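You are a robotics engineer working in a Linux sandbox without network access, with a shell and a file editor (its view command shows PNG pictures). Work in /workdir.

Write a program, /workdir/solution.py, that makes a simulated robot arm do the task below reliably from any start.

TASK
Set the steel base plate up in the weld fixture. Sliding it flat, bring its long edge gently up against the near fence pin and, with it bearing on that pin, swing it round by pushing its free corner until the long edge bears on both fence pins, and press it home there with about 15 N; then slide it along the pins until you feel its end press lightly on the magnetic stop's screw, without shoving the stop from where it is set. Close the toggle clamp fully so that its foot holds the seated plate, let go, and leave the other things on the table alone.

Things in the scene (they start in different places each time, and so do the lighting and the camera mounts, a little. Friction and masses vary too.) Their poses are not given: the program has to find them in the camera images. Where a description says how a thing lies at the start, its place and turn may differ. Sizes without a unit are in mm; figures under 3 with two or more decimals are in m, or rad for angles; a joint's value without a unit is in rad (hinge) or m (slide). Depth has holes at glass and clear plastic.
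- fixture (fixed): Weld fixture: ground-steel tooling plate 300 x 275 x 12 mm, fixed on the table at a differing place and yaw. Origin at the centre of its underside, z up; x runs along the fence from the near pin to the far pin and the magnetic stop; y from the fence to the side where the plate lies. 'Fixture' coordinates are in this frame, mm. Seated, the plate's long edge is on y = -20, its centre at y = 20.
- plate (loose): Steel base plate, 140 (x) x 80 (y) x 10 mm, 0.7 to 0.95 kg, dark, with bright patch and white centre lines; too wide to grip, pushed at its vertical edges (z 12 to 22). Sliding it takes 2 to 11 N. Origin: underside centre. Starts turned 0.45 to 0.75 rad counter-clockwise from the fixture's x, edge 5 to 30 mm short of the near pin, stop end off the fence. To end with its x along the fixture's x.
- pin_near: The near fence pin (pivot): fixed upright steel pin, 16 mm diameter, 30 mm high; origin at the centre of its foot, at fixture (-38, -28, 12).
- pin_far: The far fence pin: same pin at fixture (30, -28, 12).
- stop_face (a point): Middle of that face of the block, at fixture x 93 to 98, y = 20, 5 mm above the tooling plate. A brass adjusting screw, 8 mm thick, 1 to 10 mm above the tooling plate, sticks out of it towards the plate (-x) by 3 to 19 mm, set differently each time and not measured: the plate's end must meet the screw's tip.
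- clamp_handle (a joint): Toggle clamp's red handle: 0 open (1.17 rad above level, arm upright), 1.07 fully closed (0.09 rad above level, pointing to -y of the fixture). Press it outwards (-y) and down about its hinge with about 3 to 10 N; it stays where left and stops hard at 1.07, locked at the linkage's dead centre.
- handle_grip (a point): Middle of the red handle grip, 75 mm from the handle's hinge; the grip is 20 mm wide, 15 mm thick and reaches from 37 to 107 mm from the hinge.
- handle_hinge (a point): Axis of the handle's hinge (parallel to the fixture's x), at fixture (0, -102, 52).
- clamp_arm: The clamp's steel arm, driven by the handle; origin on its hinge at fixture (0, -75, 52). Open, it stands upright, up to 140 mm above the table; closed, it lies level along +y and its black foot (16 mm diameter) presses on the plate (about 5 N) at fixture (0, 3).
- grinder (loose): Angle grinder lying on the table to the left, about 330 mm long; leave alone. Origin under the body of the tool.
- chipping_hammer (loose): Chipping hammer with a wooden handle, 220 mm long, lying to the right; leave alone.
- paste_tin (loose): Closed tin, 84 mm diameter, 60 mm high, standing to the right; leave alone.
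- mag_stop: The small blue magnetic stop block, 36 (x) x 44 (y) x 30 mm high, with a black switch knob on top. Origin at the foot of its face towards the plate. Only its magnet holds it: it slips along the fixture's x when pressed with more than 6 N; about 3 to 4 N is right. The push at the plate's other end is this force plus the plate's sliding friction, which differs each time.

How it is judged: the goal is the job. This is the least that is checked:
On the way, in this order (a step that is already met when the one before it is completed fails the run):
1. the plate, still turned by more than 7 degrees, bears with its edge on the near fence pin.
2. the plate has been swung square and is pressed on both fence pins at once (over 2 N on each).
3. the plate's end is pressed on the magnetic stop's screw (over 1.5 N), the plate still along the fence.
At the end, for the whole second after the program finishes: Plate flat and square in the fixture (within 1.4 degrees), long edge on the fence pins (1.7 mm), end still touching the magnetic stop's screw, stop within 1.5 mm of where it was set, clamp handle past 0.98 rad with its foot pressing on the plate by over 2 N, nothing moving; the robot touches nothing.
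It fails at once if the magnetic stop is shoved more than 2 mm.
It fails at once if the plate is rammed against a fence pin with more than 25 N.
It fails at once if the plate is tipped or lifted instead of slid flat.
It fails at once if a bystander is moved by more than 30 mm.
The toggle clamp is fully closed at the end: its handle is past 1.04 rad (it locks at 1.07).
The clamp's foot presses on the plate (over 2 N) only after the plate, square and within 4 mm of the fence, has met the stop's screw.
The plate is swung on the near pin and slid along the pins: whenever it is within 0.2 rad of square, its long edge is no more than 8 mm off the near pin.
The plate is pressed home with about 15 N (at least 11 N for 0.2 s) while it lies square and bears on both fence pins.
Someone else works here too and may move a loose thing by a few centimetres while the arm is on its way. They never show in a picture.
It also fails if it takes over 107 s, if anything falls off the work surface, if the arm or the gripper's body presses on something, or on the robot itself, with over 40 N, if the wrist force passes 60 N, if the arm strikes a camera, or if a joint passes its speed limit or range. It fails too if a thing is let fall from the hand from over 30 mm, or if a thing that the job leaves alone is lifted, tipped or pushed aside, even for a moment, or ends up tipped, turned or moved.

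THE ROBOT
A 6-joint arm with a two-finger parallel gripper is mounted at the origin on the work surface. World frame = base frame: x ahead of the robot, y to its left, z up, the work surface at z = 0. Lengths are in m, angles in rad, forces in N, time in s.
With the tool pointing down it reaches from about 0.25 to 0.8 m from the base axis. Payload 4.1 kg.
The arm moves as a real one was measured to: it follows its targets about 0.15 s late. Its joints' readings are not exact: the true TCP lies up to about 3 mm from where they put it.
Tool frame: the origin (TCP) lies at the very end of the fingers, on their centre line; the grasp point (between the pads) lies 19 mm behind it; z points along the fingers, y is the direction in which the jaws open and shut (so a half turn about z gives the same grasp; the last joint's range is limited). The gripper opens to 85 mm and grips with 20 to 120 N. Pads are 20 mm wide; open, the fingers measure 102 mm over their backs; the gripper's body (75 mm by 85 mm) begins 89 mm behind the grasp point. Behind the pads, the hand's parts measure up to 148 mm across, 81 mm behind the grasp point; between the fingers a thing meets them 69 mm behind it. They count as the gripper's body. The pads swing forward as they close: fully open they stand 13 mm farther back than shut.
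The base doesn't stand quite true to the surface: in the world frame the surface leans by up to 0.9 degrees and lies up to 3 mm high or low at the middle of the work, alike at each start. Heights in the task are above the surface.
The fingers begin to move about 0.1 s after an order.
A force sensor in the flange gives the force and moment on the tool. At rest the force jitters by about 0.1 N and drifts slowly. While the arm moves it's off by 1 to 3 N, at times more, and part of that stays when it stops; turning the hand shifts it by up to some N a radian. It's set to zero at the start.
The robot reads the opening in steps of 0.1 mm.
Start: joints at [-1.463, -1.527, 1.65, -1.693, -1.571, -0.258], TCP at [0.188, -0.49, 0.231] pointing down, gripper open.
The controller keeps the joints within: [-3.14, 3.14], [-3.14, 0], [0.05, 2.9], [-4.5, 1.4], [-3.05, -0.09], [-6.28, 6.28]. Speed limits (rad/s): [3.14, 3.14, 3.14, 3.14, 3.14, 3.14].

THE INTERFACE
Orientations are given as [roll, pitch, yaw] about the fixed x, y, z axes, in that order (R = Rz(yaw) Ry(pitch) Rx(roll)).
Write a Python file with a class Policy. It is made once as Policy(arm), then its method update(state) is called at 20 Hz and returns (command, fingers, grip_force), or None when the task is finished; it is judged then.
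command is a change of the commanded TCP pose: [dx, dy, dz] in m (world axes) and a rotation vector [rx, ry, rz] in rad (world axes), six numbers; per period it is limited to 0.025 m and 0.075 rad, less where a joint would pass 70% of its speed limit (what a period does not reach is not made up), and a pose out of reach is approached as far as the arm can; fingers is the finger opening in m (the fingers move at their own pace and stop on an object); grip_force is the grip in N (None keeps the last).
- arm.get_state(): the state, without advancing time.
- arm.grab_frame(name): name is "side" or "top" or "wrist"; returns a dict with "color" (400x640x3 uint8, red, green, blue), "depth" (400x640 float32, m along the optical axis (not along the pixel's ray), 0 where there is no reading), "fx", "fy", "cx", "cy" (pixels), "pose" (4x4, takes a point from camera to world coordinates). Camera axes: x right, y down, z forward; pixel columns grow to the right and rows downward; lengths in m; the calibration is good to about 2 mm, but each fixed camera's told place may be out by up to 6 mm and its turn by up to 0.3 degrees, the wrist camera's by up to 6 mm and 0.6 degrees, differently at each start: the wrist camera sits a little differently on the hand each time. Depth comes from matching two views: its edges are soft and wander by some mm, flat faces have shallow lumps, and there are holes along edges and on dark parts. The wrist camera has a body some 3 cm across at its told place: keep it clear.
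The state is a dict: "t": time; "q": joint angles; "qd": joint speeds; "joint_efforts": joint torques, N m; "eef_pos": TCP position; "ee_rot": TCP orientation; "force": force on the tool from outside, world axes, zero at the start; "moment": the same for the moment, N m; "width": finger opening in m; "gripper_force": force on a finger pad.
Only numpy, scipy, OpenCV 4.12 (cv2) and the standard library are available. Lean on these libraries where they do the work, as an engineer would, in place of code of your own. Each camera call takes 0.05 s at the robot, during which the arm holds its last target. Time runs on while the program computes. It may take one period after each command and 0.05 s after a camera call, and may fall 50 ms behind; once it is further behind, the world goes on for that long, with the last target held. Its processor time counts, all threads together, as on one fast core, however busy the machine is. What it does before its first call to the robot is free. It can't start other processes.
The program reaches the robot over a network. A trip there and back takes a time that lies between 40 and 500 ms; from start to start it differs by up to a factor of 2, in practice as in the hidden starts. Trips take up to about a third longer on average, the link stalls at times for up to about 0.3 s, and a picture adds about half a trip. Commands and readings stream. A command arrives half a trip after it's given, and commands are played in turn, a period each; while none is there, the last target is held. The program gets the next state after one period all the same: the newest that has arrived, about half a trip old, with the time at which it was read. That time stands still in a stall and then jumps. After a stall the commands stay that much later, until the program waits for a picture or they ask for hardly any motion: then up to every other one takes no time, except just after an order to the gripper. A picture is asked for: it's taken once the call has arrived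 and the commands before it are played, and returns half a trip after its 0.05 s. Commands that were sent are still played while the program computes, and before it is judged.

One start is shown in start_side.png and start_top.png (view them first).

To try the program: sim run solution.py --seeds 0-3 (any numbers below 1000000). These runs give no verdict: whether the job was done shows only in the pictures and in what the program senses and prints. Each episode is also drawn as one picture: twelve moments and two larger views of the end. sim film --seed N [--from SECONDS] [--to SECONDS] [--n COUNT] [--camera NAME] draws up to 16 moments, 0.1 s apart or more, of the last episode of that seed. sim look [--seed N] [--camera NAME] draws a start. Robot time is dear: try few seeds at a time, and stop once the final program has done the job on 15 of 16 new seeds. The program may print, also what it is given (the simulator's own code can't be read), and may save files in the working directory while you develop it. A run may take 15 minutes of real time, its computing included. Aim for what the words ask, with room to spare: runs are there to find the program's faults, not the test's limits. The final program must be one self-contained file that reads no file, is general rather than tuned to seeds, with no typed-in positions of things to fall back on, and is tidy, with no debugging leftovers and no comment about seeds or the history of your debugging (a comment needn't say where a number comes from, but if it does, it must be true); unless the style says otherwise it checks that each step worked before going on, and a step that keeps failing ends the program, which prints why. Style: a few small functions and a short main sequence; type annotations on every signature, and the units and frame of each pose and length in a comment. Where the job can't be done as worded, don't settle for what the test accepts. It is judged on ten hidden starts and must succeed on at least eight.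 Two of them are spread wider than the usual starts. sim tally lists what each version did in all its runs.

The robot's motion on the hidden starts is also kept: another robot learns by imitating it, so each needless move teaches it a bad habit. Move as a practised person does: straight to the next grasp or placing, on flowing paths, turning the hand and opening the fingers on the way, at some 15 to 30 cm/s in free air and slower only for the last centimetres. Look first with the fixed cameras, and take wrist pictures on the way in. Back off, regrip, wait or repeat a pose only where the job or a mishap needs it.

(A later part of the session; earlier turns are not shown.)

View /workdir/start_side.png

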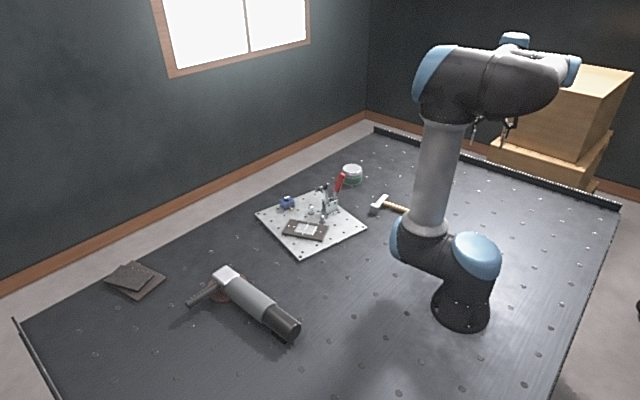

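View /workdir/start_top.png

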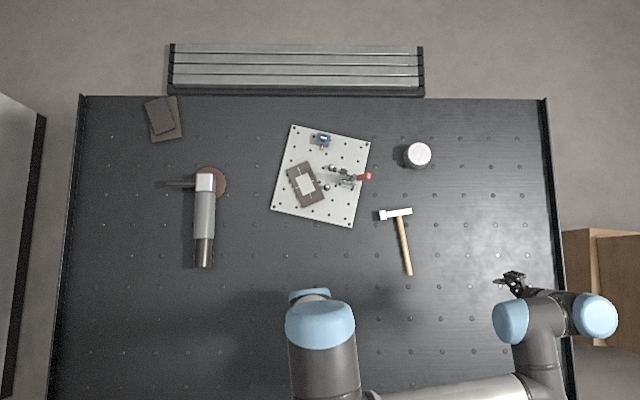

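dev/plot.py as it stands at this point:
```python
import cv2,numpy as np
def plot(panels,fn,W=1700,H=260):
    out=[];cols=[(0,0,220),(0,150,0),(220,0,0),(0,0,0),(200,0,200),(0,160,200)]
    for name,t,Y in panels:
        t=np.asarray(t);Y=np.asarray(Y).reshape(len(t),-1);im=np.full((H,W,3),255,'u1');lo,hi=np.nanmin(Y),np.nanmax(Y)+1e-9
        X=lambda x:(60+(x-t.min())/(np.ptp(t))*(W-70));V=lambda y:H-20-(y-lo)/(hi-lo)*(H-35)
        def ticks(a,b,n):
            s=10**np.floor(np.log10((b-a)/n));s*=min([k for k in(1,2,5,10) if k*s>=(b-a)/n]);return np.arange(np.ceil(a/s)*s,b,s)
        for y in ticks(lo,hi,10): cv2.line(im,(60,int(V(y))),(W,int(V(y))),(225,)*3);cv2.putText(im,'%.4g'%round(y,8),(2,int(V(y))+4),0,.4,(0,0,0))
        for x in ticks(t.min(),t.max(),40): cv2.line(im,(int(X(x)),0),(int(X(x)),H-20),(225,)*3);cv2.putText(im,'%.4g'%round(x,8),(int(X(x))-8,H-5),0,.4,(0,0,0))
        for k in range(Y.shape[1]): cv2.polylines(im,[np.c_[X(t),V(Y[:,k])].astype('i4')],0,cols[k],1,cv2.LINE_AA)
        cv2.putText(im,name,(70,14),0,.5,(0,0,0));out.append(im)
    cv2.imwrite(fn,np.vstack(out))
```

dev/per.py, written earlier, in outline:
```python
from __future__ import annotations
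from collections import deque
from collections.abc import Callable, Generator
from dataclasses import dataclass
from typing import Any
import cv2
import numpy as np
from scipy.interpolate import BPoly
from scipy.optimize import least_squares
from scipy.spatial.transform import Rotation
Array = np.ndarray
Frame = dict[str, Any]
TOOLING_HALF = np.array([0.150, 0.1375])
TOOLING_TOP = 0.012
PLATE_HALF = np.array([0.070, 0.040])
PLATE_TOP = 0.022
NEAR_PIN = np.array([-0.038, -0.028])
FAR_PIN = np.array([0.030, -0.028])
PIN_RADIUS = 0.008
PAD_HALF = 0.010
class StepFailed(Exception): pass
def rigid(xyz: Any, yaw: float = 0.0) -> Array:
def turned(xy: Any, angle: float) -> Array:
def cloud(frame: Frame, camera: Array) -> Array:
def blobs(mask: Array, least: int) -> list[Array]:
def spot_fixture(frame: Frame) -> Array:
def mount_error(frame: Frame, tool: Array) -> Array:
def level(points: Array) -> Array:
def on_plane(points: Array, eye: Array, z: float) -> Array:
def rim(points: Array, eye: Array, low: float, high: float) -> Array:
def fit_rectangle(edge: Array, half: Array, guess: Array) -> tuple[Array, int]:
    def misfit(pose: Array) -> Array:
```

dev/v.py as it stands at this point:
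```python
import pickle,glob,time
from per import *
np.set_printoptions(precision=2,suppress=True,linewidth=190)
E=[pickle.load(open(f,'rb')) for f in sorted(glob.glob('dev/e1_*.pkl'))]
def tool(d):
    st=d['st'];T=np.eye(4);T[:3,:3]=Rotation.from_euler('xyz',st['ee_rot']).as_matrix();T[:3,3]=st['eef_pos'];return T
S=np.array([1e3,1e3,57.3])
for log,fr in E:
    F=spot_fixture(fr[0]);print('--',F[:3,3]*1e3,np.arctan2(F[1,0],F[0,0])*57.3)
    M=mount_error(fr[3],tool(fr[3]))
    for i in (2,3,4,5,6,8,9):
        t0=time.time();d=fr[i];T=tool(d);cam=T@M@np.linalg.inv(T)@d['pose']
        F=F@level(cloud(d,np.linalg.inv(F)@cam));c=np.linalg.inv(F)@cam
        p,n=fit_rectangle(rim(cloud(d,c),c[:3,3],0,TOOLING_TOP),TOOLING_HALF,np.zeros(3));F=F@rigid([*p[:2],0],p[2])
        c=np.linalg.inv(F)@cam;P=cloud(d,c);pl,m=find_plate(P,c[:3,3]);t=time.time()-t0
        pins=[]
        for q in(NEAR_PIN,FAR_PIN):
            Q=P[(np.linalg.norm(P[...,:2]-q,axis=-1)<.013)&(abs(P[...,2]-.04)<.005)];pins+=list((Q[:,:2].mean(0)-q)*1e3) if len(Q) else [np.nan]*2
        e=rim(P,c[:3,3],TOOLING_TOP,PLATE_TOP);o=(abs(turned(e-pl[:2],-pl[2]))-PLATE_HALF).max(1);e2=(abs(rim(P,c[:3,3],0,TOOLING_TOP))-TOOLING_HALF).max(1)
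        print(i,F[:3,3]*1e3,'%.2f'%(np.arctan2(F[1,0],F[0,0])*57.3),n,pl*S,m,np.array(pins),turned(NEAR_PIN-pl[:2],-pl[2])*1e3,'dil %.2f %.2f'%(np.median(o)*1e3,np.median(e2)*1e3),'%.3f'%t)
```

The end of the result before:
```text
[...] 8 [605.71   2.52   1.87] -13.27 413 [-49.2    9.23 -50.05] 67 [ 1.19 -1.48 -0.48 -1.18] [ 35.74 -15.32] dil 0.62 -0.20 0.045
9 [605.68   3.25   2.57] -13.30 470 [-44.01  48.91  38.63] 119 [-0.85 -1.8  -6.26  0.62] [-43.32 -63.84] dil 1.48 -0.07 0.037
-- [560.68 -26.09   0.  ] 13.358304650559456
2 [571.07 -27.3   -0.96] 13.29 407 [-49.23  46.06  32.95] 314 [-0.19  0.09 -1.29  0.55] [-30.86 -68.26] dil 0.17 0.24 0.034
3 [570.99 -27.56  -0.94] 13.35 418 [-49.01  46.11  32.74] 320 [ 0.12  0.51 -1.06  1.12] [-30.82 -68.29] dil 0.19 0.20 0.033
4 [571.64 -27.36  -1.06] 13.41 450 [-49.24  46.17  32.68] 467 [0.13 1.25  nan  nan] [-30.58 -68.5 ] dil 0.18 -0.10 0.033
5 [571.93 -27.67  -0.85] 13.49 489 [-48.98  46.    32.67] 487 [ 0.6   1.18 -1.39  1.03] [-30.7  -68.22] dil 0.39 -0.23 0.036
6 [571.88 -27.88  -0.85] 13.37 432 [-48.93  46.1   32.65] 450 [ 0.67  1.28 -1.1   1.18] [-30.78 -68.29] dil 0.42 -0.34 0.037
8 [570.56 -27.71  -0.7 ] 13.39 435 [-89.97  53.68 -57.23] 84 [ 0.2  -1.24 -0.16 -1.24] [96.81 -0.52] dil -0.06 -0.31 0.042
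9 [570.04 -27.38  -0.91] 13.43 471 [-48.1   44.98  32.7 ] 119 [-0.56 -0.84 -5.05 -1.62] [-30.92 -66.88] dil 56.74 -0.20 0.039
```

```bash
cd /workdir; cat dev/per.py > dev/e2.py; cat >> dev/e2.py <<'E'
import pickle,time
DT=.05;L=.3;K=12000
def find_screw(frame,points,eye):
    red,green,blue=cv2.split(frame['color'].astype(np.float32))
    near=(abs(points[...,0]-.085)<.02)&(abs(points[...,1]-.02)<.008)&(points[...,2]<.025)
    brass=blobs(near&(red>1.3*blue)&(red>blue+15),15)
    return np.percentile(on_plane(points[brass[0]],eye,.0135)[:,0],2)
class Policy:
    def __init__(s, arm):
        s.arm=arm; s.st=arm.get_state(); s.hand=np.r_[s.st['eef_pos'],s.st['ee_rot'][2]]; s.w=.085;s.M=None;s.zero=np.zeros(6)
        s.log=[];s.fr=[];s.g=s.main();s.tag='';s.sent=deque([np.zeros(4)],7);s.F=np.eye(4)
    def update(s,st):
        s.st=st; s.log.append(dict(st,hand=s.hand.copy(),tag=s.tag,F=s.F,zero=s.zero))
        try: t=next(s.g)
        except Exception as e:
            print(repr(e));pickle.dump((s.log,s.fr),open('/workdir/dev/e2_%d.pkl'%(time.time()*1000),'wb')); return None
        t=s.W(t);d=t-s.hand;s.hand=t;s.sent.append(d)
        return np.r_[d[:3],0,0,d[3]],s.w,40
    def yaw(s): return np.arctan2(s.F[1,0],s.F[0,0])
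    def W(s,p): return np.r_[s.F[:3,:3]@p[:3]+s.F[:3,3],p[3]+s.yaw()-np.pi/2]
    def here(s): return np.r_[(s.hand[:3]-s.F[:3,3])@s.F[:3,:3],s.hand[3]-s.yaw()+np.pi/2]
    def load(s):
        w=s.zero-np.r_[s.st['force'],s.st['moment']]
        return np.r_[turned([-w[4]/L,w[3]/L],-s.yaw()),w[2],w[5]]
    def tare(s): s.zero=np.r_[s.st['force'],s.st['moment']]
    def ramp(s,length,speed,soft=.5):
        n=max(1,round(length/speed/DT));k=np.hanning(round(soft/DT)+2)[1:-1];v=np.convolve(np.ones(n),k);return np.cumsum(v)/v.sum()
    def glide(s,vias,speed,soft=.5):
        c=BPoly(np.array([s.here(),*vias])[:,None],[0,1]);u=np.linspace(0,1,200)
        arc=np.r_[0,np.cumsum(np.linalg.norm(np.diff(c(u),axis=0)*[1,1,1,.15],axis=1))]
        yield from c(np.interp(s.ramp(arc[-1],speed,soft)*arc[-1],arc,u))
    def hold(s,T):
        for _ in range(int(T/DT)): yield s.here()
    def look(s,refit=True):
        d=s.arm.grab_frame('wrist');s.st=st=s.arm.get_state()
        T=np.eye(4);T[:3,:3]=Rotation.from_euler('xyz',st['ee_rot']).as_matrix();T[:3,3]=st['eef_pos']
        if s.M is None: s.M=mount_error(d,T)
        cam=T@s.M@np.linalg.inv(T)@d['pose'];F=s.F
        if refit:
            F=F@level(cloud(d,np.linalg.inv(F)@cam));c=np.linalg.inv(F)@cam
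            p,n=fit_rectangle(rim(cloud(d,c),c[:3,3],0,TOOLING_TOP),TOOLING_HALF,np.zeros(3));s.F=F=F@rigid([*p[:2],0],p[2]);print('fix',p*[1e3,1e3,57.3],n,F[2,3])
        c=np.linalg.inv(F)@cam;P=cloud(d,c);d.update(st=st,c=c,tag=s.tag);s.fr.append(d);pl,m=find_plate(P,c[:3,3]);print(s.tag,'plate',pl*[1e3,1e3,57.3],m,turned(NEAR_PIN-pl[:2],-pl[2])*1e3)
        return pl,d,P,c[:3,3]
    def press(s,dirn,force,reach):
        dirn=np.array(dirn,float);p0=s.here();sent=deque([0],7)
        while s.load()@dirn<force-.3 and (s.here()-p0)@dirn<reach:
            step=max(.5*((force-s.load()@dirn)/K-sum(sent)),0);sent.append(step);yield s.here()+step*dirn
    def main(s):
        np.set_printoptions(precision=2,suppress=True)
        s.F=spot_fixture(s.arm.grab_frame('top'));s.tag='in'
        yield from s.glide([[-.1,-.15,.25,.5],[-.05,.045,.16,.6]],.28)
        pl,*_=s.look()
        Z=.0035
        beh=lambda pl,gap,z:np.r_[pl[:2]+turned([.012,.05+gap],pl[2]),z,pl[2]]
        yield from s.glide([beh(pl,.008,.08),beh(pl,.008,.017)],.2)
        pl,*_=s.look();s.tag='down'
        yield from s.glide([beh(pl,.008,Z),beh(pl,.003,Z)],.06,.3);s.tare()
        sp,gap=turned(NEAR_PIN-pl[:2],-pl[2]);gap=-gap-.048;th=pl[2]
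        on=lambda th,sp,d:np.r_[NEAR_PIN+turned([.012-sp,.098+d],th),Z,th]
        s.tag='push';yield from s.glide([on(th,sp,.003)],.025)
        n=np.r_[-turned([0,1],th),0,0];f=s.load()@n;print('f',f)
        s.tag='pin';yield from s.press(n,f+4,.007)
        d=turned(s.here()[:2]-NEAR_PIN,-th)[1]-.098;print('d',d*1e3)
        s.tag='swing'
        for u in s.ramp(th,.17,1.):
            t=th*(1-u)+.01*u;d+=(s.load()[:2]@-turned([0,1],t)-f-4)/K*DT/.8
            yield on(t,sp+(-.022-sp)*u,d)
        print('d',d*1e3)
        s.tag='home';yield from s.press([0,-1,0,0],14,.003)
        s.tag='rock';p=s.here()
        for t in np.linspace(.01,-.012,90):
            p[1]+=(-s.load()[1]-15)/K*DT/.8;p[3]=t;yield p
            if s.load()[3]<-.5: break
        s.tag='hold';yield from s.hold(1.5)
        pl,d,P,eye=s.look(False);tip=find_screw(d,P,eye);print('tip',tip*1e3)
        s.tag='round';p=s.here();yield from s.glide([p+[0,.006,0,0]],.03,.3);s.w=0;x=pl[0]-.07-.0085
        yield from s.glide([p+[0,.008,.05,0],[x-.01,.035,.07,0],[x-.008,.032,.035,0],[x-.006,.032,.0165,0]],.15)
        yield from s.hold(.5);s.tare()
        s.tag='slide';gap=tip-pl[0]-.07
        yield from s.glide([[x+gap-.004,.0318,.0165,0]],.025);f=s.load()[0];print('f',f,'expect',(x+gap)*1e3)
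        s.tag='creep'
        for i in range(200):
            yield s.here()+[.00004,0,0,0]
            if i==20: f=s.load()[0]
            if i>20 and s.load()[0]>f+1.5: break
        print('at',s.here()*1e3);s.tag='hold2';yield from s.hold(1.5);s.look(False)
        H=lambda a:np.r_[0,-.102-.092*np.cos(a)+.0075*np.sin(a)+.01,.052+.092*np.sin(a)+.0075*np.cos(a),0]
        s.tag='up';p=s.here();yield from s.glide([p-[.005,0,0,0]],.03,.3)
        yield from s.glide([p+[-.006,0,.13,0],[-.03,-.02,.19,0],[0,-.105,.19,0],H(1.22)],.22);yield from s.hold(.3);s.tare()
        s.tag='clamp'
        for u in s.ramp(1.07,.5): yield H(1.22-1.07*u)
        s.tag='lock'
        for i in range(150):
            yield s.here()-[0,0,.00008,0]
            if -s.load()[2]>14:break
        print('lock',s.here()*1e3,H(.09)*1e3);yield from s.hold(1)
        s.tag='off';yield from s.glide([s.here()+[0,0,.06,0]],.15)
E
sim run dev/e2.py --seeds 0-2
cat > dev/p.py <<'E'
import pickle,glob,sys,numpy as np
from plot import plot
from per import turned
def get(f):
    log,fr=pickle.load(open(f,'rb'));o={}
    F=log[-1]['F'];y=np.arctan2(F[1,0],F[0,0]);R=F[:3,:3]
    o['t']=np.array([l['t'] for l in log]);o['tag']=np.array([l['tag'] for l in log])
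    w=np.array([l['zero']-np.r_[l['force'],l['moment']] for l in log]);o['f']=w[:,:3]@R;o['m']=w[:,3:]@R
    o['p']=(np.array([l['eef_pos'] for l in log])-F[:3,3])@R*1e3;o['c']=(np.array([l['hand'][:3] for l in log])-F[:3,3])@R*1e3
    o['y']=np.array([l['ee_rot'][2] for l in log])-y+np.pi/2;o['cy']=np.array([l['hand'][3] for l in log])-y+np.pi/2;o['fr']=fr;o['log']=log
    return o
if __name__=='__main__':
    pan=[]
    for f in sorted(glob.glob('dev/e2_*.pkl'))[-3:]:
        o=get(f);k=o['t']>5;t=o['t'][k];print([(a,round(b,1)) for a,b,c in zip(o['tag'][1:].tolist(),o['t'][1:].tolist(),o['tag']) if a!=c])
        pan+=[('F',t,o['f'][k]),('M/L, Mz*10',t,np.c_[-o['m'][k,1]/.3,o['m'][k,0]/.3,o['m'][k,2]*10])]
    plot(pan,'dev/b.png',H=300)
E
python3 dev/p.py
```

View /workdir/dev/b.png

```text
seed 0: ran (49.08 s)
  peaks (forces smoothed over 0.04 s; joint_speed as a share of its limit): {'wrist_N': 54.34, 'joint_speed': 0.21}
  printed:
    fix [7.52 9.93 0.21] 449 -0.0012129491486495016
    in plate [-43.8   49.99  37.98] 298 [-43.41 -65.05]
    fix [-0.07 -0.26 -0.08] 401 -0.0012034968636336996
    in plate [-44.25  50.55  38.24] 673 [-43.71 -65.56]
    f 5.132551044719626
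    d -3.87861065542755
    d -5.741879664247534
    hold plate [-16.06  17.67   0.09] 619 [-22.02 -45.64]
    tip 80.83290158279145
    f 6.775294141523533 expect -67.66709841720855
    at [-70.23  31.8   16.5    0.  ]
    hold2 plate [10.17 18.5   0.01] 436 [-48.17 -46.49]
    lock [  -0.   -181.85   67.8     0.  ] [   0.   -182.95   67.74    0.  ]
    StopIteration()
seed 1: stopped at 30.82 s: the force at the wrist passed 60 N (30.82 s, 0.05 s of it while the program computed)
  peaks (forces smoothed over 0.04 s; joint_speed as a share of its limit): {'wrist_N': 61.78, 'joint_speed': 0.19}
  printed:
    fix [11.33  1.05  0.28] 459 -0.0028421379853137536
    in plate [-48.99  46.09  32.64] 344 [-30.71 -68.32]
    fix [1.59 0.02 0.07] 405 -0.0031336600276902814
    in plate [-49.53  46.33  32.72] 703 [-30.48 -68.77]
    f 7.524195053781034
    d -3.6027547199916494
    d -5.762788713268081
    hold plate [-16.03  17.7    0.12] 639 [-22.07 -45.65]
    tip 94.89740837528367
seed 2: stopped at 28.75 s: the force at the wrist passed 60 N (28.75 s, 0.07 s of it while the program computed)
  peaks (forces smoothed over 0.04 s; joint_speed as a share of its limit): {'wrist_N': 60.38, 'joint_speed': 0.22}
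  printed:
    fix [5.89 7.82 0.84] 462 -0.0011130167302492448
    in plate [-46.28  48.38  26.65] 313 [-26.86 -71.98]
    fix [2.06 0.53 0.01] 406 -0.0008193114945245998
    in plate [-46.57  49.02  26.65] 648 [-26.88 -72.68]
    f 5.276335898923367
    d -3.3450160199786776
    d -4.461086387378157
    hold plate [-15.94  18.63   0.02] 602 [-22.08 -46.62]
    tip 82.65070359724498
seed 0 drawn, picture: /workdir/pics/film_10_0.png
seed 1 drawn, picture: /workdir/pics/film_10_1.png
seed 2 drawn, picture: /workdir/pics/film_10_2.png
3 run
[('in', 0.2), ('down', 4.9), ('push', 5.4), ('pin', 6.6), ('swing', 17.3), ('home', 22.2), ('rock', 24.8), ('hold', 28.0), ('round', 29.8), ('slide', 32.2), ('creep', 33.8), ('hold2', 35.6), ('up', 37.5), ('clamp', 39.9), ('lock', 42.5), ('off', 46.8)]
```

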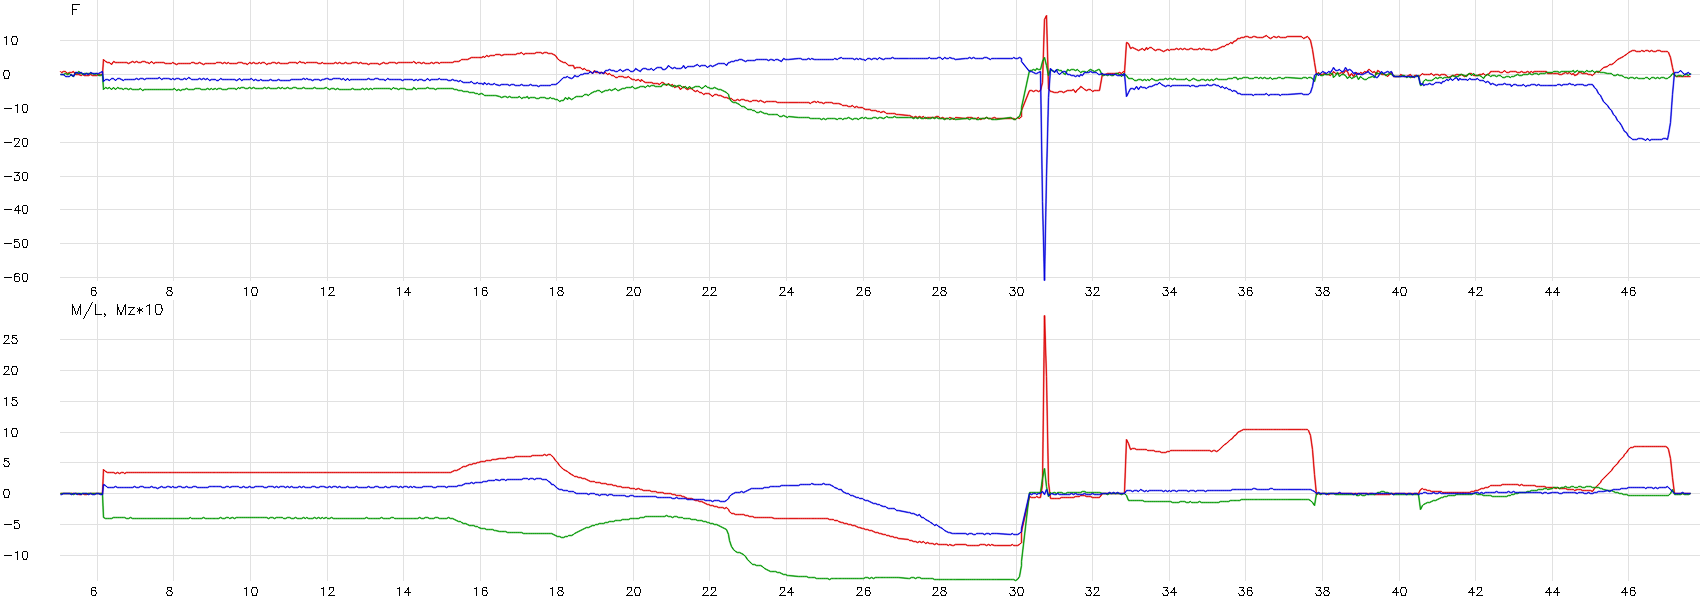

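```bash
cd /workdir; cat > dev/v.py <<'E'
from p import *
from per import *
np.set_printoptions(precision=2,suppress=True,linewidth=190)
o=get(sorted(glob.glob('dev/e2_*.pkl'))[-1]);t=o['t'];fm=np.c_[-o['m'][:,1],o['m'][:,0]]/.3
th=np.radians(38.24);n=-turned([0,1],th)
for i in np.where((t>5.7)&(t<17.5))[0]:
    if t[i]<6.9 or i%10==0: print('%.2f'%t[i],o['tag'][i],'d %.2f %.2f'%(turned(o['p'][i,:2]-NEAR_PIN*1e3,-th)[1]-98,turned(o['c'][i,:2]-NEAR_PIN*1e3,-th)[1]-98),'F %.2f %.2f'%(o['f'][i,:2]@n,fm[i]@n),o['f'][i,2].round(2),o['m'][i,2].round(3))
for i in np.where((t>17.5))[0][::6]:
    print('%.2f'%t[i],o['tag'][i],o['p'][i],o['c'][i]-o['p'][i],'y %.2f %.3f'%(o['y'][i]*57.3,(o['cy'][i]-o['y'][i])*57.3),o['f'][i],fm[i],o['m'][i,2].round(3))
for d in o['fr']:
    P=cloud(d,d['c']);pins=[]
    for q in(NEAR_PIN,FAR_PIN):
        Q=P[(np.linalg.norm(P[...,:2]-q,axis=-1)<.013)&(abs(P[...,2]-.04)<.005)];pins+=list((Q[:,:2].mean(0)-q)*1e3) if len(Q) else [np.nan]*2
    print(np.array(pins),level(P)[2]*[57.3,57.3,1,1e3])
im=[d['color'][...,::-1] for d in o['fr']];cv2.imwrite('dev/a.png',cv2.resize(np.vstack([np.hstack(im[:2]),np.hstack(im[2:])]),None,fx=1.5,fy=1.5))
E
python3 dev/v.py
```

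View /workdir/dev/a.png

View /workdir/pics/film_10_0.png

```text
5.72 push d 20.66 17.32 F -0.58 -0.07 0.28 0.004
5.78 push d 20.42 16.15 F -0.36 -0.05 0.15 -0.005
5.83 push d 20.11 14.92 F -0.25 -0.03 0.58 0.001
5.88 push d 19.63 13.66 F -0.36 0.02 0.35 -0.01
5.92 push d 18.99 12.41 F -0.36 -0.04 0.29 -0.005
5.97 push d 18.20 11.15 F -0.28 -0.05 0.28 -0.001
6.03 push d 17.28 9.90 F 0.21 0.03 0.43 0.003
6.08 push d 16.22 8.64 F 0.24 0.01 0.6 -0.006
6.12 push d 15.08 7.41 F 0.10 -0.02 0.84 -0.01
6.17 push d 14.29 6.24 F 6.16 5.51 -1.98 0.156
6.22 push d 13.27 5.20 F 5.29 5.41 -1.45 0.131
6.28 push d 12.08 4.35 F 5.51 5.24 -1.33 0.11
6.33 push d 10.81 3.72 F 5.31 5.26 -1.77 0.105
6.38 push d 9.60 3.32 F 5.29 5.18 -1.08 0.104
6.42 push d 8.39 3.10 F 5.41 5.19 -1.03 0.101
6.47 push d 7.26 3.02 F 5.79 5.14 -1.71 0.111
6.52 push d 6.42 3.00 F 5.14 5.13 -1.28 0.108
6.58 pin d 5.43 2.83 F 5.32 5.13 -1.26 0.103
6.62 pin d 4.77 2.75 F 5.46 5.14 -1.53 0.099
6.67 pin d 4.31 2.71 F 5.49 5.15 -1.63 0.109
6.72 pin d 4.05 2.69 F 5.40 5.16 -1.45 0.102
6.78 pin d 3.84 2.68 F 5.46 5.26 -1.37 0.105
6.83 pin d 3.69 2.68 F 5.62 5.25 -1.4 0.107
6.88 pin d 3.57 2.68 F 5.56 5.22 -1.29 0.109
7.28 pin d 3.25 2.36 F 5.73 5.26 -1.07 0.108
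7.78 pin d 2.87 2.02 F 5.66 5.25 -1.21 0.105
8.28 pin d 2.51 1.64 F 5.53 5.24 -1.16 0.107
8.78 pin d 2.15 1.26 F 5.24 5.20 -1.26 0.107
9.27 pin d 1.79 0.89 F 5.36 5.22 -1.58 0.103
9.78 pin d 1.44 0.53 F 5.25 5.20 -1.61 0.102
10.27 pin d 1.08 0.18 F 5.40 5.18 -1.38 0.112
10.78 pin d 0.71 -0.19 F 5.34 5.19 -1.65 0.114
11.28 pin d 0.35 -0.55 F 5.48 5.21 -1.37 0.12
11.78 pin d -0.02 -0.91 F 5.32 5.21 -1.51 0.106
12.28 pin d -0.36 -1.28 F 5.17 5.22 -1.21 0.105
12.78 pin d -0.73 -1.64 F 5.55 5.22 -1.3 0.111
13.28 pin d -1.10 -2.00 F 5.29 5.20 -1.14 0.113
13.78 pin d -1.46 -2.36 F 5.41 5.22 -1.42 0.117
14.27 pin d -1.82 -2.72 F 5.44 5.23 -1.61 0.111
14.78 pin d -2.17 -3.08 F 5.32 5.25 -1.33 0.108
15.28 pin d -2.54 -3.44 F 5.39 5.41 -1.54 0.115
15.78 pin d -2.67 -3.66 F 7.29 7.01 -2.1 0.185
16.27 pin d -2.71 -3.79 F 8.29 7.98 -2.92 0.215
16.77 pin d -2.74 -3.85 F 8.89 8.54 -3.17 0.232
17.27 pin d -2.74 -3.88 F 9.38 8.84 -3.13 0.233
17.52 swing [-53.12  81.36   3.47] [ 0.77 -0.97  0.03] y 38.28 -0.134 [ 6.48 -6.91 -3.43] [ 6.19 -6.46] 0.24
17.82 swing [-52.99  81.35   3.47] [ 2.15 -1.08  0.03] y 38.19 -1.101 [ 6.21 -6.78 -3.32] [ 6.31 -6.44] 0.179
18.12 swing [-51.55  81.29   3.47] [ 4.17 -1.38  0.03] y 37.28 -2.618 [ 4.02 -7.66 -1.56] [ 4.24 -7.1 ] 0.066
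18.43 swing [-48.22  80.9    3.45] [ 4.85 -1.56  0.05] y 35.01 -3.204 [ 2.68 -6.97 -0.97] [ 3.04 -6.56] 0.038
18.73 swing [-44.2   80.22   3.44] [ 4.79 -1.61  0.06] y 32.19 -3.242 [ 1.78 -5.99  0.36] [ 2.41 -5.65] 0.006
19.02 swing [-40.23  79.42   3.4 ] [ 4.7  -1.69  0.1 ] y 29.32 -3.238 [ 0.56 -4.89  0.87] [ 1.85 -5.03] -0.012
19.32 swing [-36.3   78.49   3.39] [ 4.58 -1.78  0.11] y 26.46 -3.236 [ 0.13 -4.57  1.33] [ 1.55 -4.6 ] -0.022
19.62 swing [-32.45  77.43   3.4 ] [ 4.45 -1.87  0.1 ] y 23.59 -3.232 [-0.69 -4.82  1.14] [ 1.19 -4.32] -0.029
19.93 swing [-28.7   76.26   3.4 ] [ 4.33 -1.97  0.1 ] y 20.73 -3.231 [-1.19 -3.82  1.05] [ 0.86 -4.05] -0.034
20.22 swing [-25.12  75.01   3.4 ] [ 4.29 -2.1   0.1 ] y 17.95 -3.309 [-1.4  -3.38  1.41] [ 0.65 -3.86] -0.039
20.52 swing [-21.46  73.58   3.4 ] [ 4.05 -2.14  0.1 ] y 15.01 -3.228 [-2.49 -3.12  1.37] [ 0.41 -3.7 ] -0.052
20.82 swing [-17.99  72.1    3.4 ] [ 3.93 -2.24  0.1 ] y 12.14 -3.227 [-2.55 -2.8   1.59] [ 0.1  -3.61] -0.057
21.12 swing [-14.63  70.55   3.39] [ 3.79 -2.36  0.11] y 9.29 -3.229 [-3.41 -3.36  1.78] [-0.24 -3.76] -0.065
21.43 swing [-11.34  68.93   3.42] [ 3.59 -2.44  0.08] y 6.43 -3.182 [-4.5  -4.    2.45] [-0.71 -4.02] -0.087
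21.73 swing [-8.21 67.26  3.43] [ 2.63 -2.09  0.07] y 3.61 -2.411 [-5.15 -3.57  2.34] [-1.26 -4.32] -0.092
22.02 swing [-5.84 65.94  3.45] [ 0.9  -1.27  0.05] y 1.46 -0.871 [-5.82 -4.02  2.78] [-1.86 -4.79] -0.112
22.32 home [-5.01 65.42  3.45] [ 0.09 -1.46  0.05] y 0.68 -0.109 [-6.39 -4.65  3.26] [-2.29 -5.42] -0.119
22.62 home [-4.9  65.2   3.49] [-0.03 -1.36  0.01] y 0.62 -0.044 [-7.56 -8.16  3.99] [-3.23 -9.06] 0.008
22.93 home [-4.91 65.15  3.49] [-0.01 -1.59  0.01] y 0.62 -0.050 [-7.72 -9.69  4.03] [ -3.51 -10.2 ] 0.039
23.23 home [-4.9  65.07  3.51] [-0.03 -1.67 -0.01] y 0.63 -0.055 [ -7.7  -11.08   4.44] [ -3.78 -11.59] 0.09
23.52 home [-4.91 65.02  3.5 ] [-0.01 -1.67 -0.  ] y 0.63 -0.057 [ -7.96 -11.81   4.28] [ -3.9  -12.47] 0.104
23.82 home [-4.9  65.01  3.53] [-0.03 -1.75 -0.03] y 0.63 -0.060 [ -8.31 -12.24   4.28] [ -3.96 -12.8 ] 0.124
24.06 home [-4.9  64.98  3.52] [-0.02 -1.77 -0.02] y 0.63 -0.059 [ -8.21 -12.4    4.61] [ -4.   -13.21] 0.14
24.43 home [-4.91 64.98  3.52] [-0.01 -1.79 -0.02] y 0.63 -0.062 [ -8.36 -12.66   4.43] [ -4.03 -13.36] 0.151
24.73 home [-4.89 64.96  3.53] [-0.03 -1.8  -0.03] y 0.64 -0.062 [ -7.92 -13.03   4.63] [ -4.07 -13.67] 0.154
25.02 rock [-4.9  64.95  3.53] [-0.02 -1.82 -0.03] y 0.64 -0.120 [ -8.37 -13.16   4.61] [ -4.08 -13.79] 0.151
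25.32 rock [-4.86 64.93  3.55] [-0.06 -1.84 -0.05] y 0.58 -0.152 [ -8.47 -13.27   4.61] [ -4.4 -13.8] 0.079
25.62 rock [-4.8  64.87  3.57] [-0.13 -1.82 -0.07] y 0.50 -0.155 [ -9.31 -12.76   4.64] [ -4.96 -13.75] -0.0
25.92 rock [-4.73 64.83  3.6 ] [-0.19 -1.81 -0.1 ] y 0.42 -0.160 [ -9.83 -13.02   4.78] [ -5.46 -13.68] -0.082
26.23 rock [-4.65 64.79  3.65] [-0.27 -1.81 -0.15] y 0.34 -0.159 [-10.51 -12.94   4.5 ] [ -6.02 -13.63] -0.142
26.52 rock [-4.58 64.75  3.69] [-0.34 -1.81 -0.19] y 0.25 -0.163 [-10.96 -12.94   4.62] [ -6.59 -13.66] -0.206
26.82 rock [-4.53 64.7   3.71] [-0.39 -1.81 -0.21] y 0.17 -0.165 [-11.53 -12.45   4.8 ] [ -7.05 -13.63] -0.244
26.92 rock [-4.5  64.68  3.74] [-0.43 -1.84 -0.24] y 0.14 -0.223 [-11.76 -12.57   4.9 ] [ -7.19 -13.63] -0.268
27.43 rock [-4.43 64.63  3.78] [-0.5  -1.83 -0.28] y 0.02 -0.187 [-12.59 -12.9    4.91] [ -7.85 -13.66] -0.348
27.73 rock [-4.4  64.59  3.8 ] [-0.52 -1.83 -0.3 ] y -0.07 -0.181 [-12.67 -12.88   4.99] [ -8.09 -13.74] -0.45
28.02 hold [-4.38 64.57  3.82] [-0.55 -1.84 -0.32] y -0.15 -0.172 [-12.92 -13.01   4.94] [ -8.23 -13.88] -0.547
28.32 hold [-4.35 64.57  3.84] [-0.58 -1.83 -0.34] y -0.21 -0.106 [-13.05 -12.88   4.82] [ -8.32 -13.98] -0.641
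28.42 hold [-4.36 64.58  3.84] [-0.57 -1.85 -0.34] y -0.22 -0.104 [-12.53 -13.27   4.54] [ -8.31 -13.96] -0.645
28.93 hold [-4.35 64.57  3.83] [-0.57 -1.84 -0.33] y -0.22 -0.101 [-12.93 -12.92   4.72] [ -8.32 -13.98] -0.654
29.23 hold [-4.36 64.57  3.83] [-0.56 -1.84 -0.33] y -0.22 -0.101 [-12.66 -12.77   5.04] [ -8.33 -13.96] -0.65
29.84 round [-4.35 64.58  3.85] [-0.57 -1.76 -0.35] y -0.22 -0.101 [-13.01 -12.74   4.79] [ -8.32 -13.97] -0.656
30.14 round [-4.4  64.77  3.8 ] [-0.53  3.54 -0.3 ] y -0.22 -0.096 [-12.39 -10.74   4.67] [ -7.84 -11.67] -0.619
30.44 round [-4.94 67.21  3.49] [-0.26  1.6   4.21] y -0.31 -0.004 [-4.89  1.55  0.58] [-0.55  0.18] 0.003
30.74 round [-4.48 68.8   6.17] [-20.01  -5.99  30.02] y -0.31 0.051 [ 16.4    5.02 -60.72] [29.03  4.08] -0.019
31.04 round [-13.83  66.26  24.93] [-49.5  -17.55  24.73] y -0.29 0.160 [-5.24  1.1   1.45] [-0.75  0.12] -0.012
31.34 round [-47.34  54.54  46.22] [-51.34 -20.63 -11.3 ] y -0.18 0.169 [-4.58  1.5   0.04] [-0.57  0.21] -0.006
31.64 round [-86.4   39.25  44.37] [-14.17  -7.25 -27.77] y -0.05 0.050 [-4.13  0.95 -0.41] [-0.37  0.23] -0.008
31.93 round [-100.38   32.33   20.88] [-0.18 -0.33 -4.38] y -0.01 0.006 [-4.31  1.56  1.02] [-0.51  0.24] -0.008
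32.24 slide [-100.58   32.     16.56] [ 0.04  0.   -0.06] y -0.00 0.000 [ 0.23 -0.2   0.3 ] [ 0.01 -0.03] 0.006
32.54 slide [-100.48   31.99   16.52] [ 3.17 -0.02 -0.02] y -0.00 0.000 [ 0.41 -0.25 -0.06] [-0.02  0.01] 0.013
32.84 slide [-97.48  31.99  16.51] [ 7.59 -0.06 -0.01] y 0.00 -0.001 [ 0.74 -0.07  0.31] [ 0.17 -0.  ] 0.009
33.14 slide [-91.01  32.15  16.35] [ 8.66 -0.27  0.15] y 0.02 -0.015 [ 7.49 -1.75 -3.57] [ 7.27 -1.16] 0.048
33.44 slide [-83.49  32.12  16.33] [ 8.58 -0.29  0.17] y 0.02 -0.017 [ 7.5  -1.43 -3.67] [ 7.06 -1.25] 0.04
33.74 slide [-76.14  32.09  16.29] [ 4.45 -0.29  0.21] y 0.02 -0.018 [ 7.43 -1.29 -2.42] [ 6.84 -1.31] 0.047
34.04 creep [-72.57  32.05  16.28] [ 1.1  -0.25  0.22] y 0.02 -0.016 [ 7.47 -1.26 -3.53] [ 7.11 -1.33] 0.043
34.34 creep [-72.17  32.05  16.29] [ 0.94 -0.25  0.21] y 0.02 -0.018 [ 7.31 -1.58 -3.23] [ 6.99 -1.33] 0.055
34.64 creep [-71.92  32.04  16.29] [ 0.93 -0.24  0.21] y 0.02 -0.017 [ 7.42 -1.25 -3.19] [ 6.97 -1.37] 0.058
34.93 creep [-71.67  32.05  16.32] [ 0.92 -0.25  0.18] y 0.02 -0.018 [ 7.4  -1.64 -3.14] [ 6.97 -1.35] 0.044
35.24 creep [-71.45  32.06  16.29] [ 0.94 -0.26  0.21] y 0.02 -0.018 [ 7.45 -1.28 -3.3 ] [ 6.94 -1.38] 0.048
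35.54 creep [-71.31  32.07  16.28] [ 1.04 -0.27  0.22] y 0.02 -0.020 [ 8.97 -1.16 -4.29] [ 8.43 -1.19] 0.054
35.84 hold2 [-71.18  32.07  16.27] [ 0.96 -0.27  0.23] y 0.02 -0.021 [10.72 -1.05 -5.7 ] [10.14 -1.01] 0.073
36.14 hold2 [-71.16  32.07  16.27] [ 0.94 -0.27  0.23] y 0.02 -0.020 [11.05 -1.04 -5.77] [10.46 -0.96] 0.068
36.43 hold2 [-71.16  32.05  16.26] [ 0.94 -0.25  0.24] y 0.02 -0.019 [10.94 -0.99 -5.94] [10.43 -0.96] 0.072
36.73 hold2 [-71.17  32.06  16.26] [ 0.94 -0.26  0.24] y 0.02 -0.021 [11.19 -1.25 -5.93] [10.49 -0.98] 0.077
37.04 hold2 [-71.17  32.06  16.26] [ 0.94 -0.26  0.24] y 0.02 -0.022 [11.05 -0.9  -5.85] [10.46 -0.98] 0.07
37.64 up [-71.16  32.07  16.27] [-2.76 -0.27  0.23] y 0.02 -0.021 [10.88 -0.91 -5.9 ] [10.34 -0.99] 0.071
37.95 up [-73.72  31.82  16.49] [-1.52 -0.03  2.79] y 0.00 -0.002 [ 0.09 -0.34  0.27] [ 0.07 -0.04] 0.007
38.25 up [-75.34  31.68  20.82] [ 2.53 -3.21 44.76] y -0.00 0.004 [0.45 0.41 1.6 ] [-0.03  0.01] 0.006
38.54 up [-72.38  28.24  63.84] [ 13.5  -19.41  62.41] y 0.01 -0.007 [0.29 0.07 0.95] [ 0.08 -0.14] 0.01
38.85 up [-58.2    8.51 124.78] [ 25.05 -43.1   42.09] y 0.01 -0.011 [ 0.27 -0.45  0.64] [ 0.08 -0.17] -0.001
39.15 up [-33.58 -33.2  164.68] [ 26.86 -59.65   3.9 ] y 0.01 -0.013 [ 0.69 -1.31  0.65] [ 0.04 -0.17] 0.007
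39.45 up [ -7.78 -89.81 167.44] [  7.78 -26.55 -25.59] y -0.01 0.008 [ 1.13  0.47 -0.96] [-0.1   0.18] 0.011
39.75 up [  -0.32 -115.26  143.62] [ 0.32 -1.32 -2.65] y -0.02 0.020 [0.08 0.23 0.63] [-0.03  0.09] 0.008
40.05 clamp [  -0.01 -116.54  141.01] [ 0.01 -2.4  -0.73] y -0.00 0.000 [-0.09 -0.54 -0.51] [ 0.04 -0.07] 0.006
40.35 clamp [   0.03 -119.16  140.22] [ -0.03 -11.42  -4.36] y 0.01 -0.005 [-0.71 -0.53 -0.42] [ 0.04 -0.16] -0.007
40.65 clamp [   0.09 -129.91  136.14] [ -0.09 -12.71  -6.96] y 0.01 -0.011 [ 0.19 -1.93 -3.35] [ 0.72 -1.75] 0.015
40.95 clamp [   0.12 -142.06  129.58] [ -0.12 -11.48  -8.79] y 0.00 -0.004 [ 0.06 -0.97 -2.34] [ 0.39 -1.02] 0.002
41.25 clamp [   0.11 -153.09  121.21] [ -0.11 -10.   -10.34] y 0.00 -0.000 [-0.36 -0.71 -1.54] [ 0.15 -0.5 ] -0.001
41.55 clamp [   0.07 -162.71  111.3 ] [ -0.07  -8.35 -11.65] y -0.00 0.000 [ 0.01 -0.5  -1.67] [ 0.2  -0.15] 0.006
41.84 clamp [   0.05 -170.55  100.42] [ -0.05  -6.71 -13.07] y -0.00 0.002 [ 0.21  0.2  -1.2 ] [ 0.29 -0.05] 0.007
42.15 clamp [   0.02 -177.02   87.83] [ -0.02  -4.23 -12.27] y -0.00 0.002 [ 0.08 -0.46 -1.85] [ 0.79 -0.15] 0.014
42.45 lock [  -0.02 -180.99   76.38] [ 0.02 -0.86 -3.3 ] y -0.00 0.002 [ 0.8  -0.3  -2.74] [ 1.32 -0.38] 0.02
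42.75 lock [  -0.02 -181.8    73.27] [ 0.02 -0.04 -0.67] y -0.00 0.001 [ 1.11 -0.73 -2.61] [ 1.5  -0.43] 0.023
43.05 lock [  -0.01 -181.88   72.75] [ 0.01  0.03 -0.63] y -0.00 0.002 [ 0.79 -0.33 -2.96] [1.49 0.01] 0.023
43.35 lock [   0.02 -181.93   72.29] [-0.02  0.09 -0.65] y -0.00 0.002 [ 0.84 -0.04 -3.17] [1.35 0.36] 0.028
43.65 lock [   0.04 -181.99   71.84] [-0.04  0.14 -0.68] y -0.01 0.007 [ 0.94  0.18 -3.04] [1.2  0.65] 0.017
43.88 lock [   0.06 -181.99   71.49] [-0.06  0.14 -0.81] y -0.00 0.004 [ 0.46  0.58 -3.08] [1.01 0.71] 0.012
44.25 lock [   0.08 -182.02   70.93] [-0.08  0.17 -0.72] y -0.01 0.007 [ 0.15  0.81 -3.06] [0.83 0.98] 0.01
44.55 lock [   0.1  -182.04   70.46] [-0.1   0.2  -0.74] y -0.01 0.008 [ 0.23  1.09 -2.8 ] [0.73 1.14] 0.016
44.85 lock [   0.13 -182.04   70.  ] [-0.13  0.19 -0.75] y -0.01 0.007 [ 0.21  0.62 -3.13] [0.54 1.1 ] 0.012
45.15 lock [   0.16 -182.05   69.58] [-0.16  0.21 -0.82] y -0.01 0.006 [ 0.8   0.98 -4.49] [1.16 1.  ] 0.022
45.45 lock [   0.25 -182.07   69.42] [-0.25  0.23 -1.13] y -0.01 0.006 [ 2.52  0.42 -9.25] [3.18 0.58] 0.049
45.75 lock [   0.33 -182.07   69.23] [-0.33  0.23 -1.43] y -0.00 0.003 [  4.78  -0.36 -14.18] [5.36 0.12] 0.071
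46.05 lock [   0.39 -182.1    69.08] [-0.39  0.26 -1.28] y -0.00 0.005 [  6.82  -0.96 -18.67] [ 7.48 -0.31] 0.1
46.34 lock [   0.41 -182.08   69.06] [-0.41  0.24 -1.26] y -0.00 0.001 [  7.29  -1.08 -19.01] [ 7.66 -0.34] 0.11
46.64 lock [   0.41 -182.1    69.07] [-0.41  0.25 -1.27] y -0.00 0.002 [  6.91  -0.83 -19.19] [ 7.64 -0.33] 0.092
46.95 off [   0.41 -182.09   69.07] [-0.41  0.25  3.04] y -0.00 0.003 [  6.97  -1.01 -19.  ] [ 7.67 -0.32] 0.107
47.25 off [  -0.11 -181.88   72.06] [ 0.11  0.04 36.38] y -0.00 0.004 [-0.55 -0.42  0.78] [ 0.07 -0.06] 0.007
47.55 off [   0.16 -181.89  104.45] [-0.16  0.05 23.25] y -0.00 0.001 [-0.48 -0.31  0.58] [ 0.07 -0.04] -0.001
[ 0.21  0.83 -0.49  0.01] [0.   0.01 1.   0.01]
[nan nan nan nan] [-0.  0.  1.  0.]
[ 2.72 -1.03  1.02 -1.07] [ 0.19 -0.33  1.    0.21]
[ 1.07 -1.56 -0.21 -1.63] [ 0.21 -0.27  1.    0.7 ]
```

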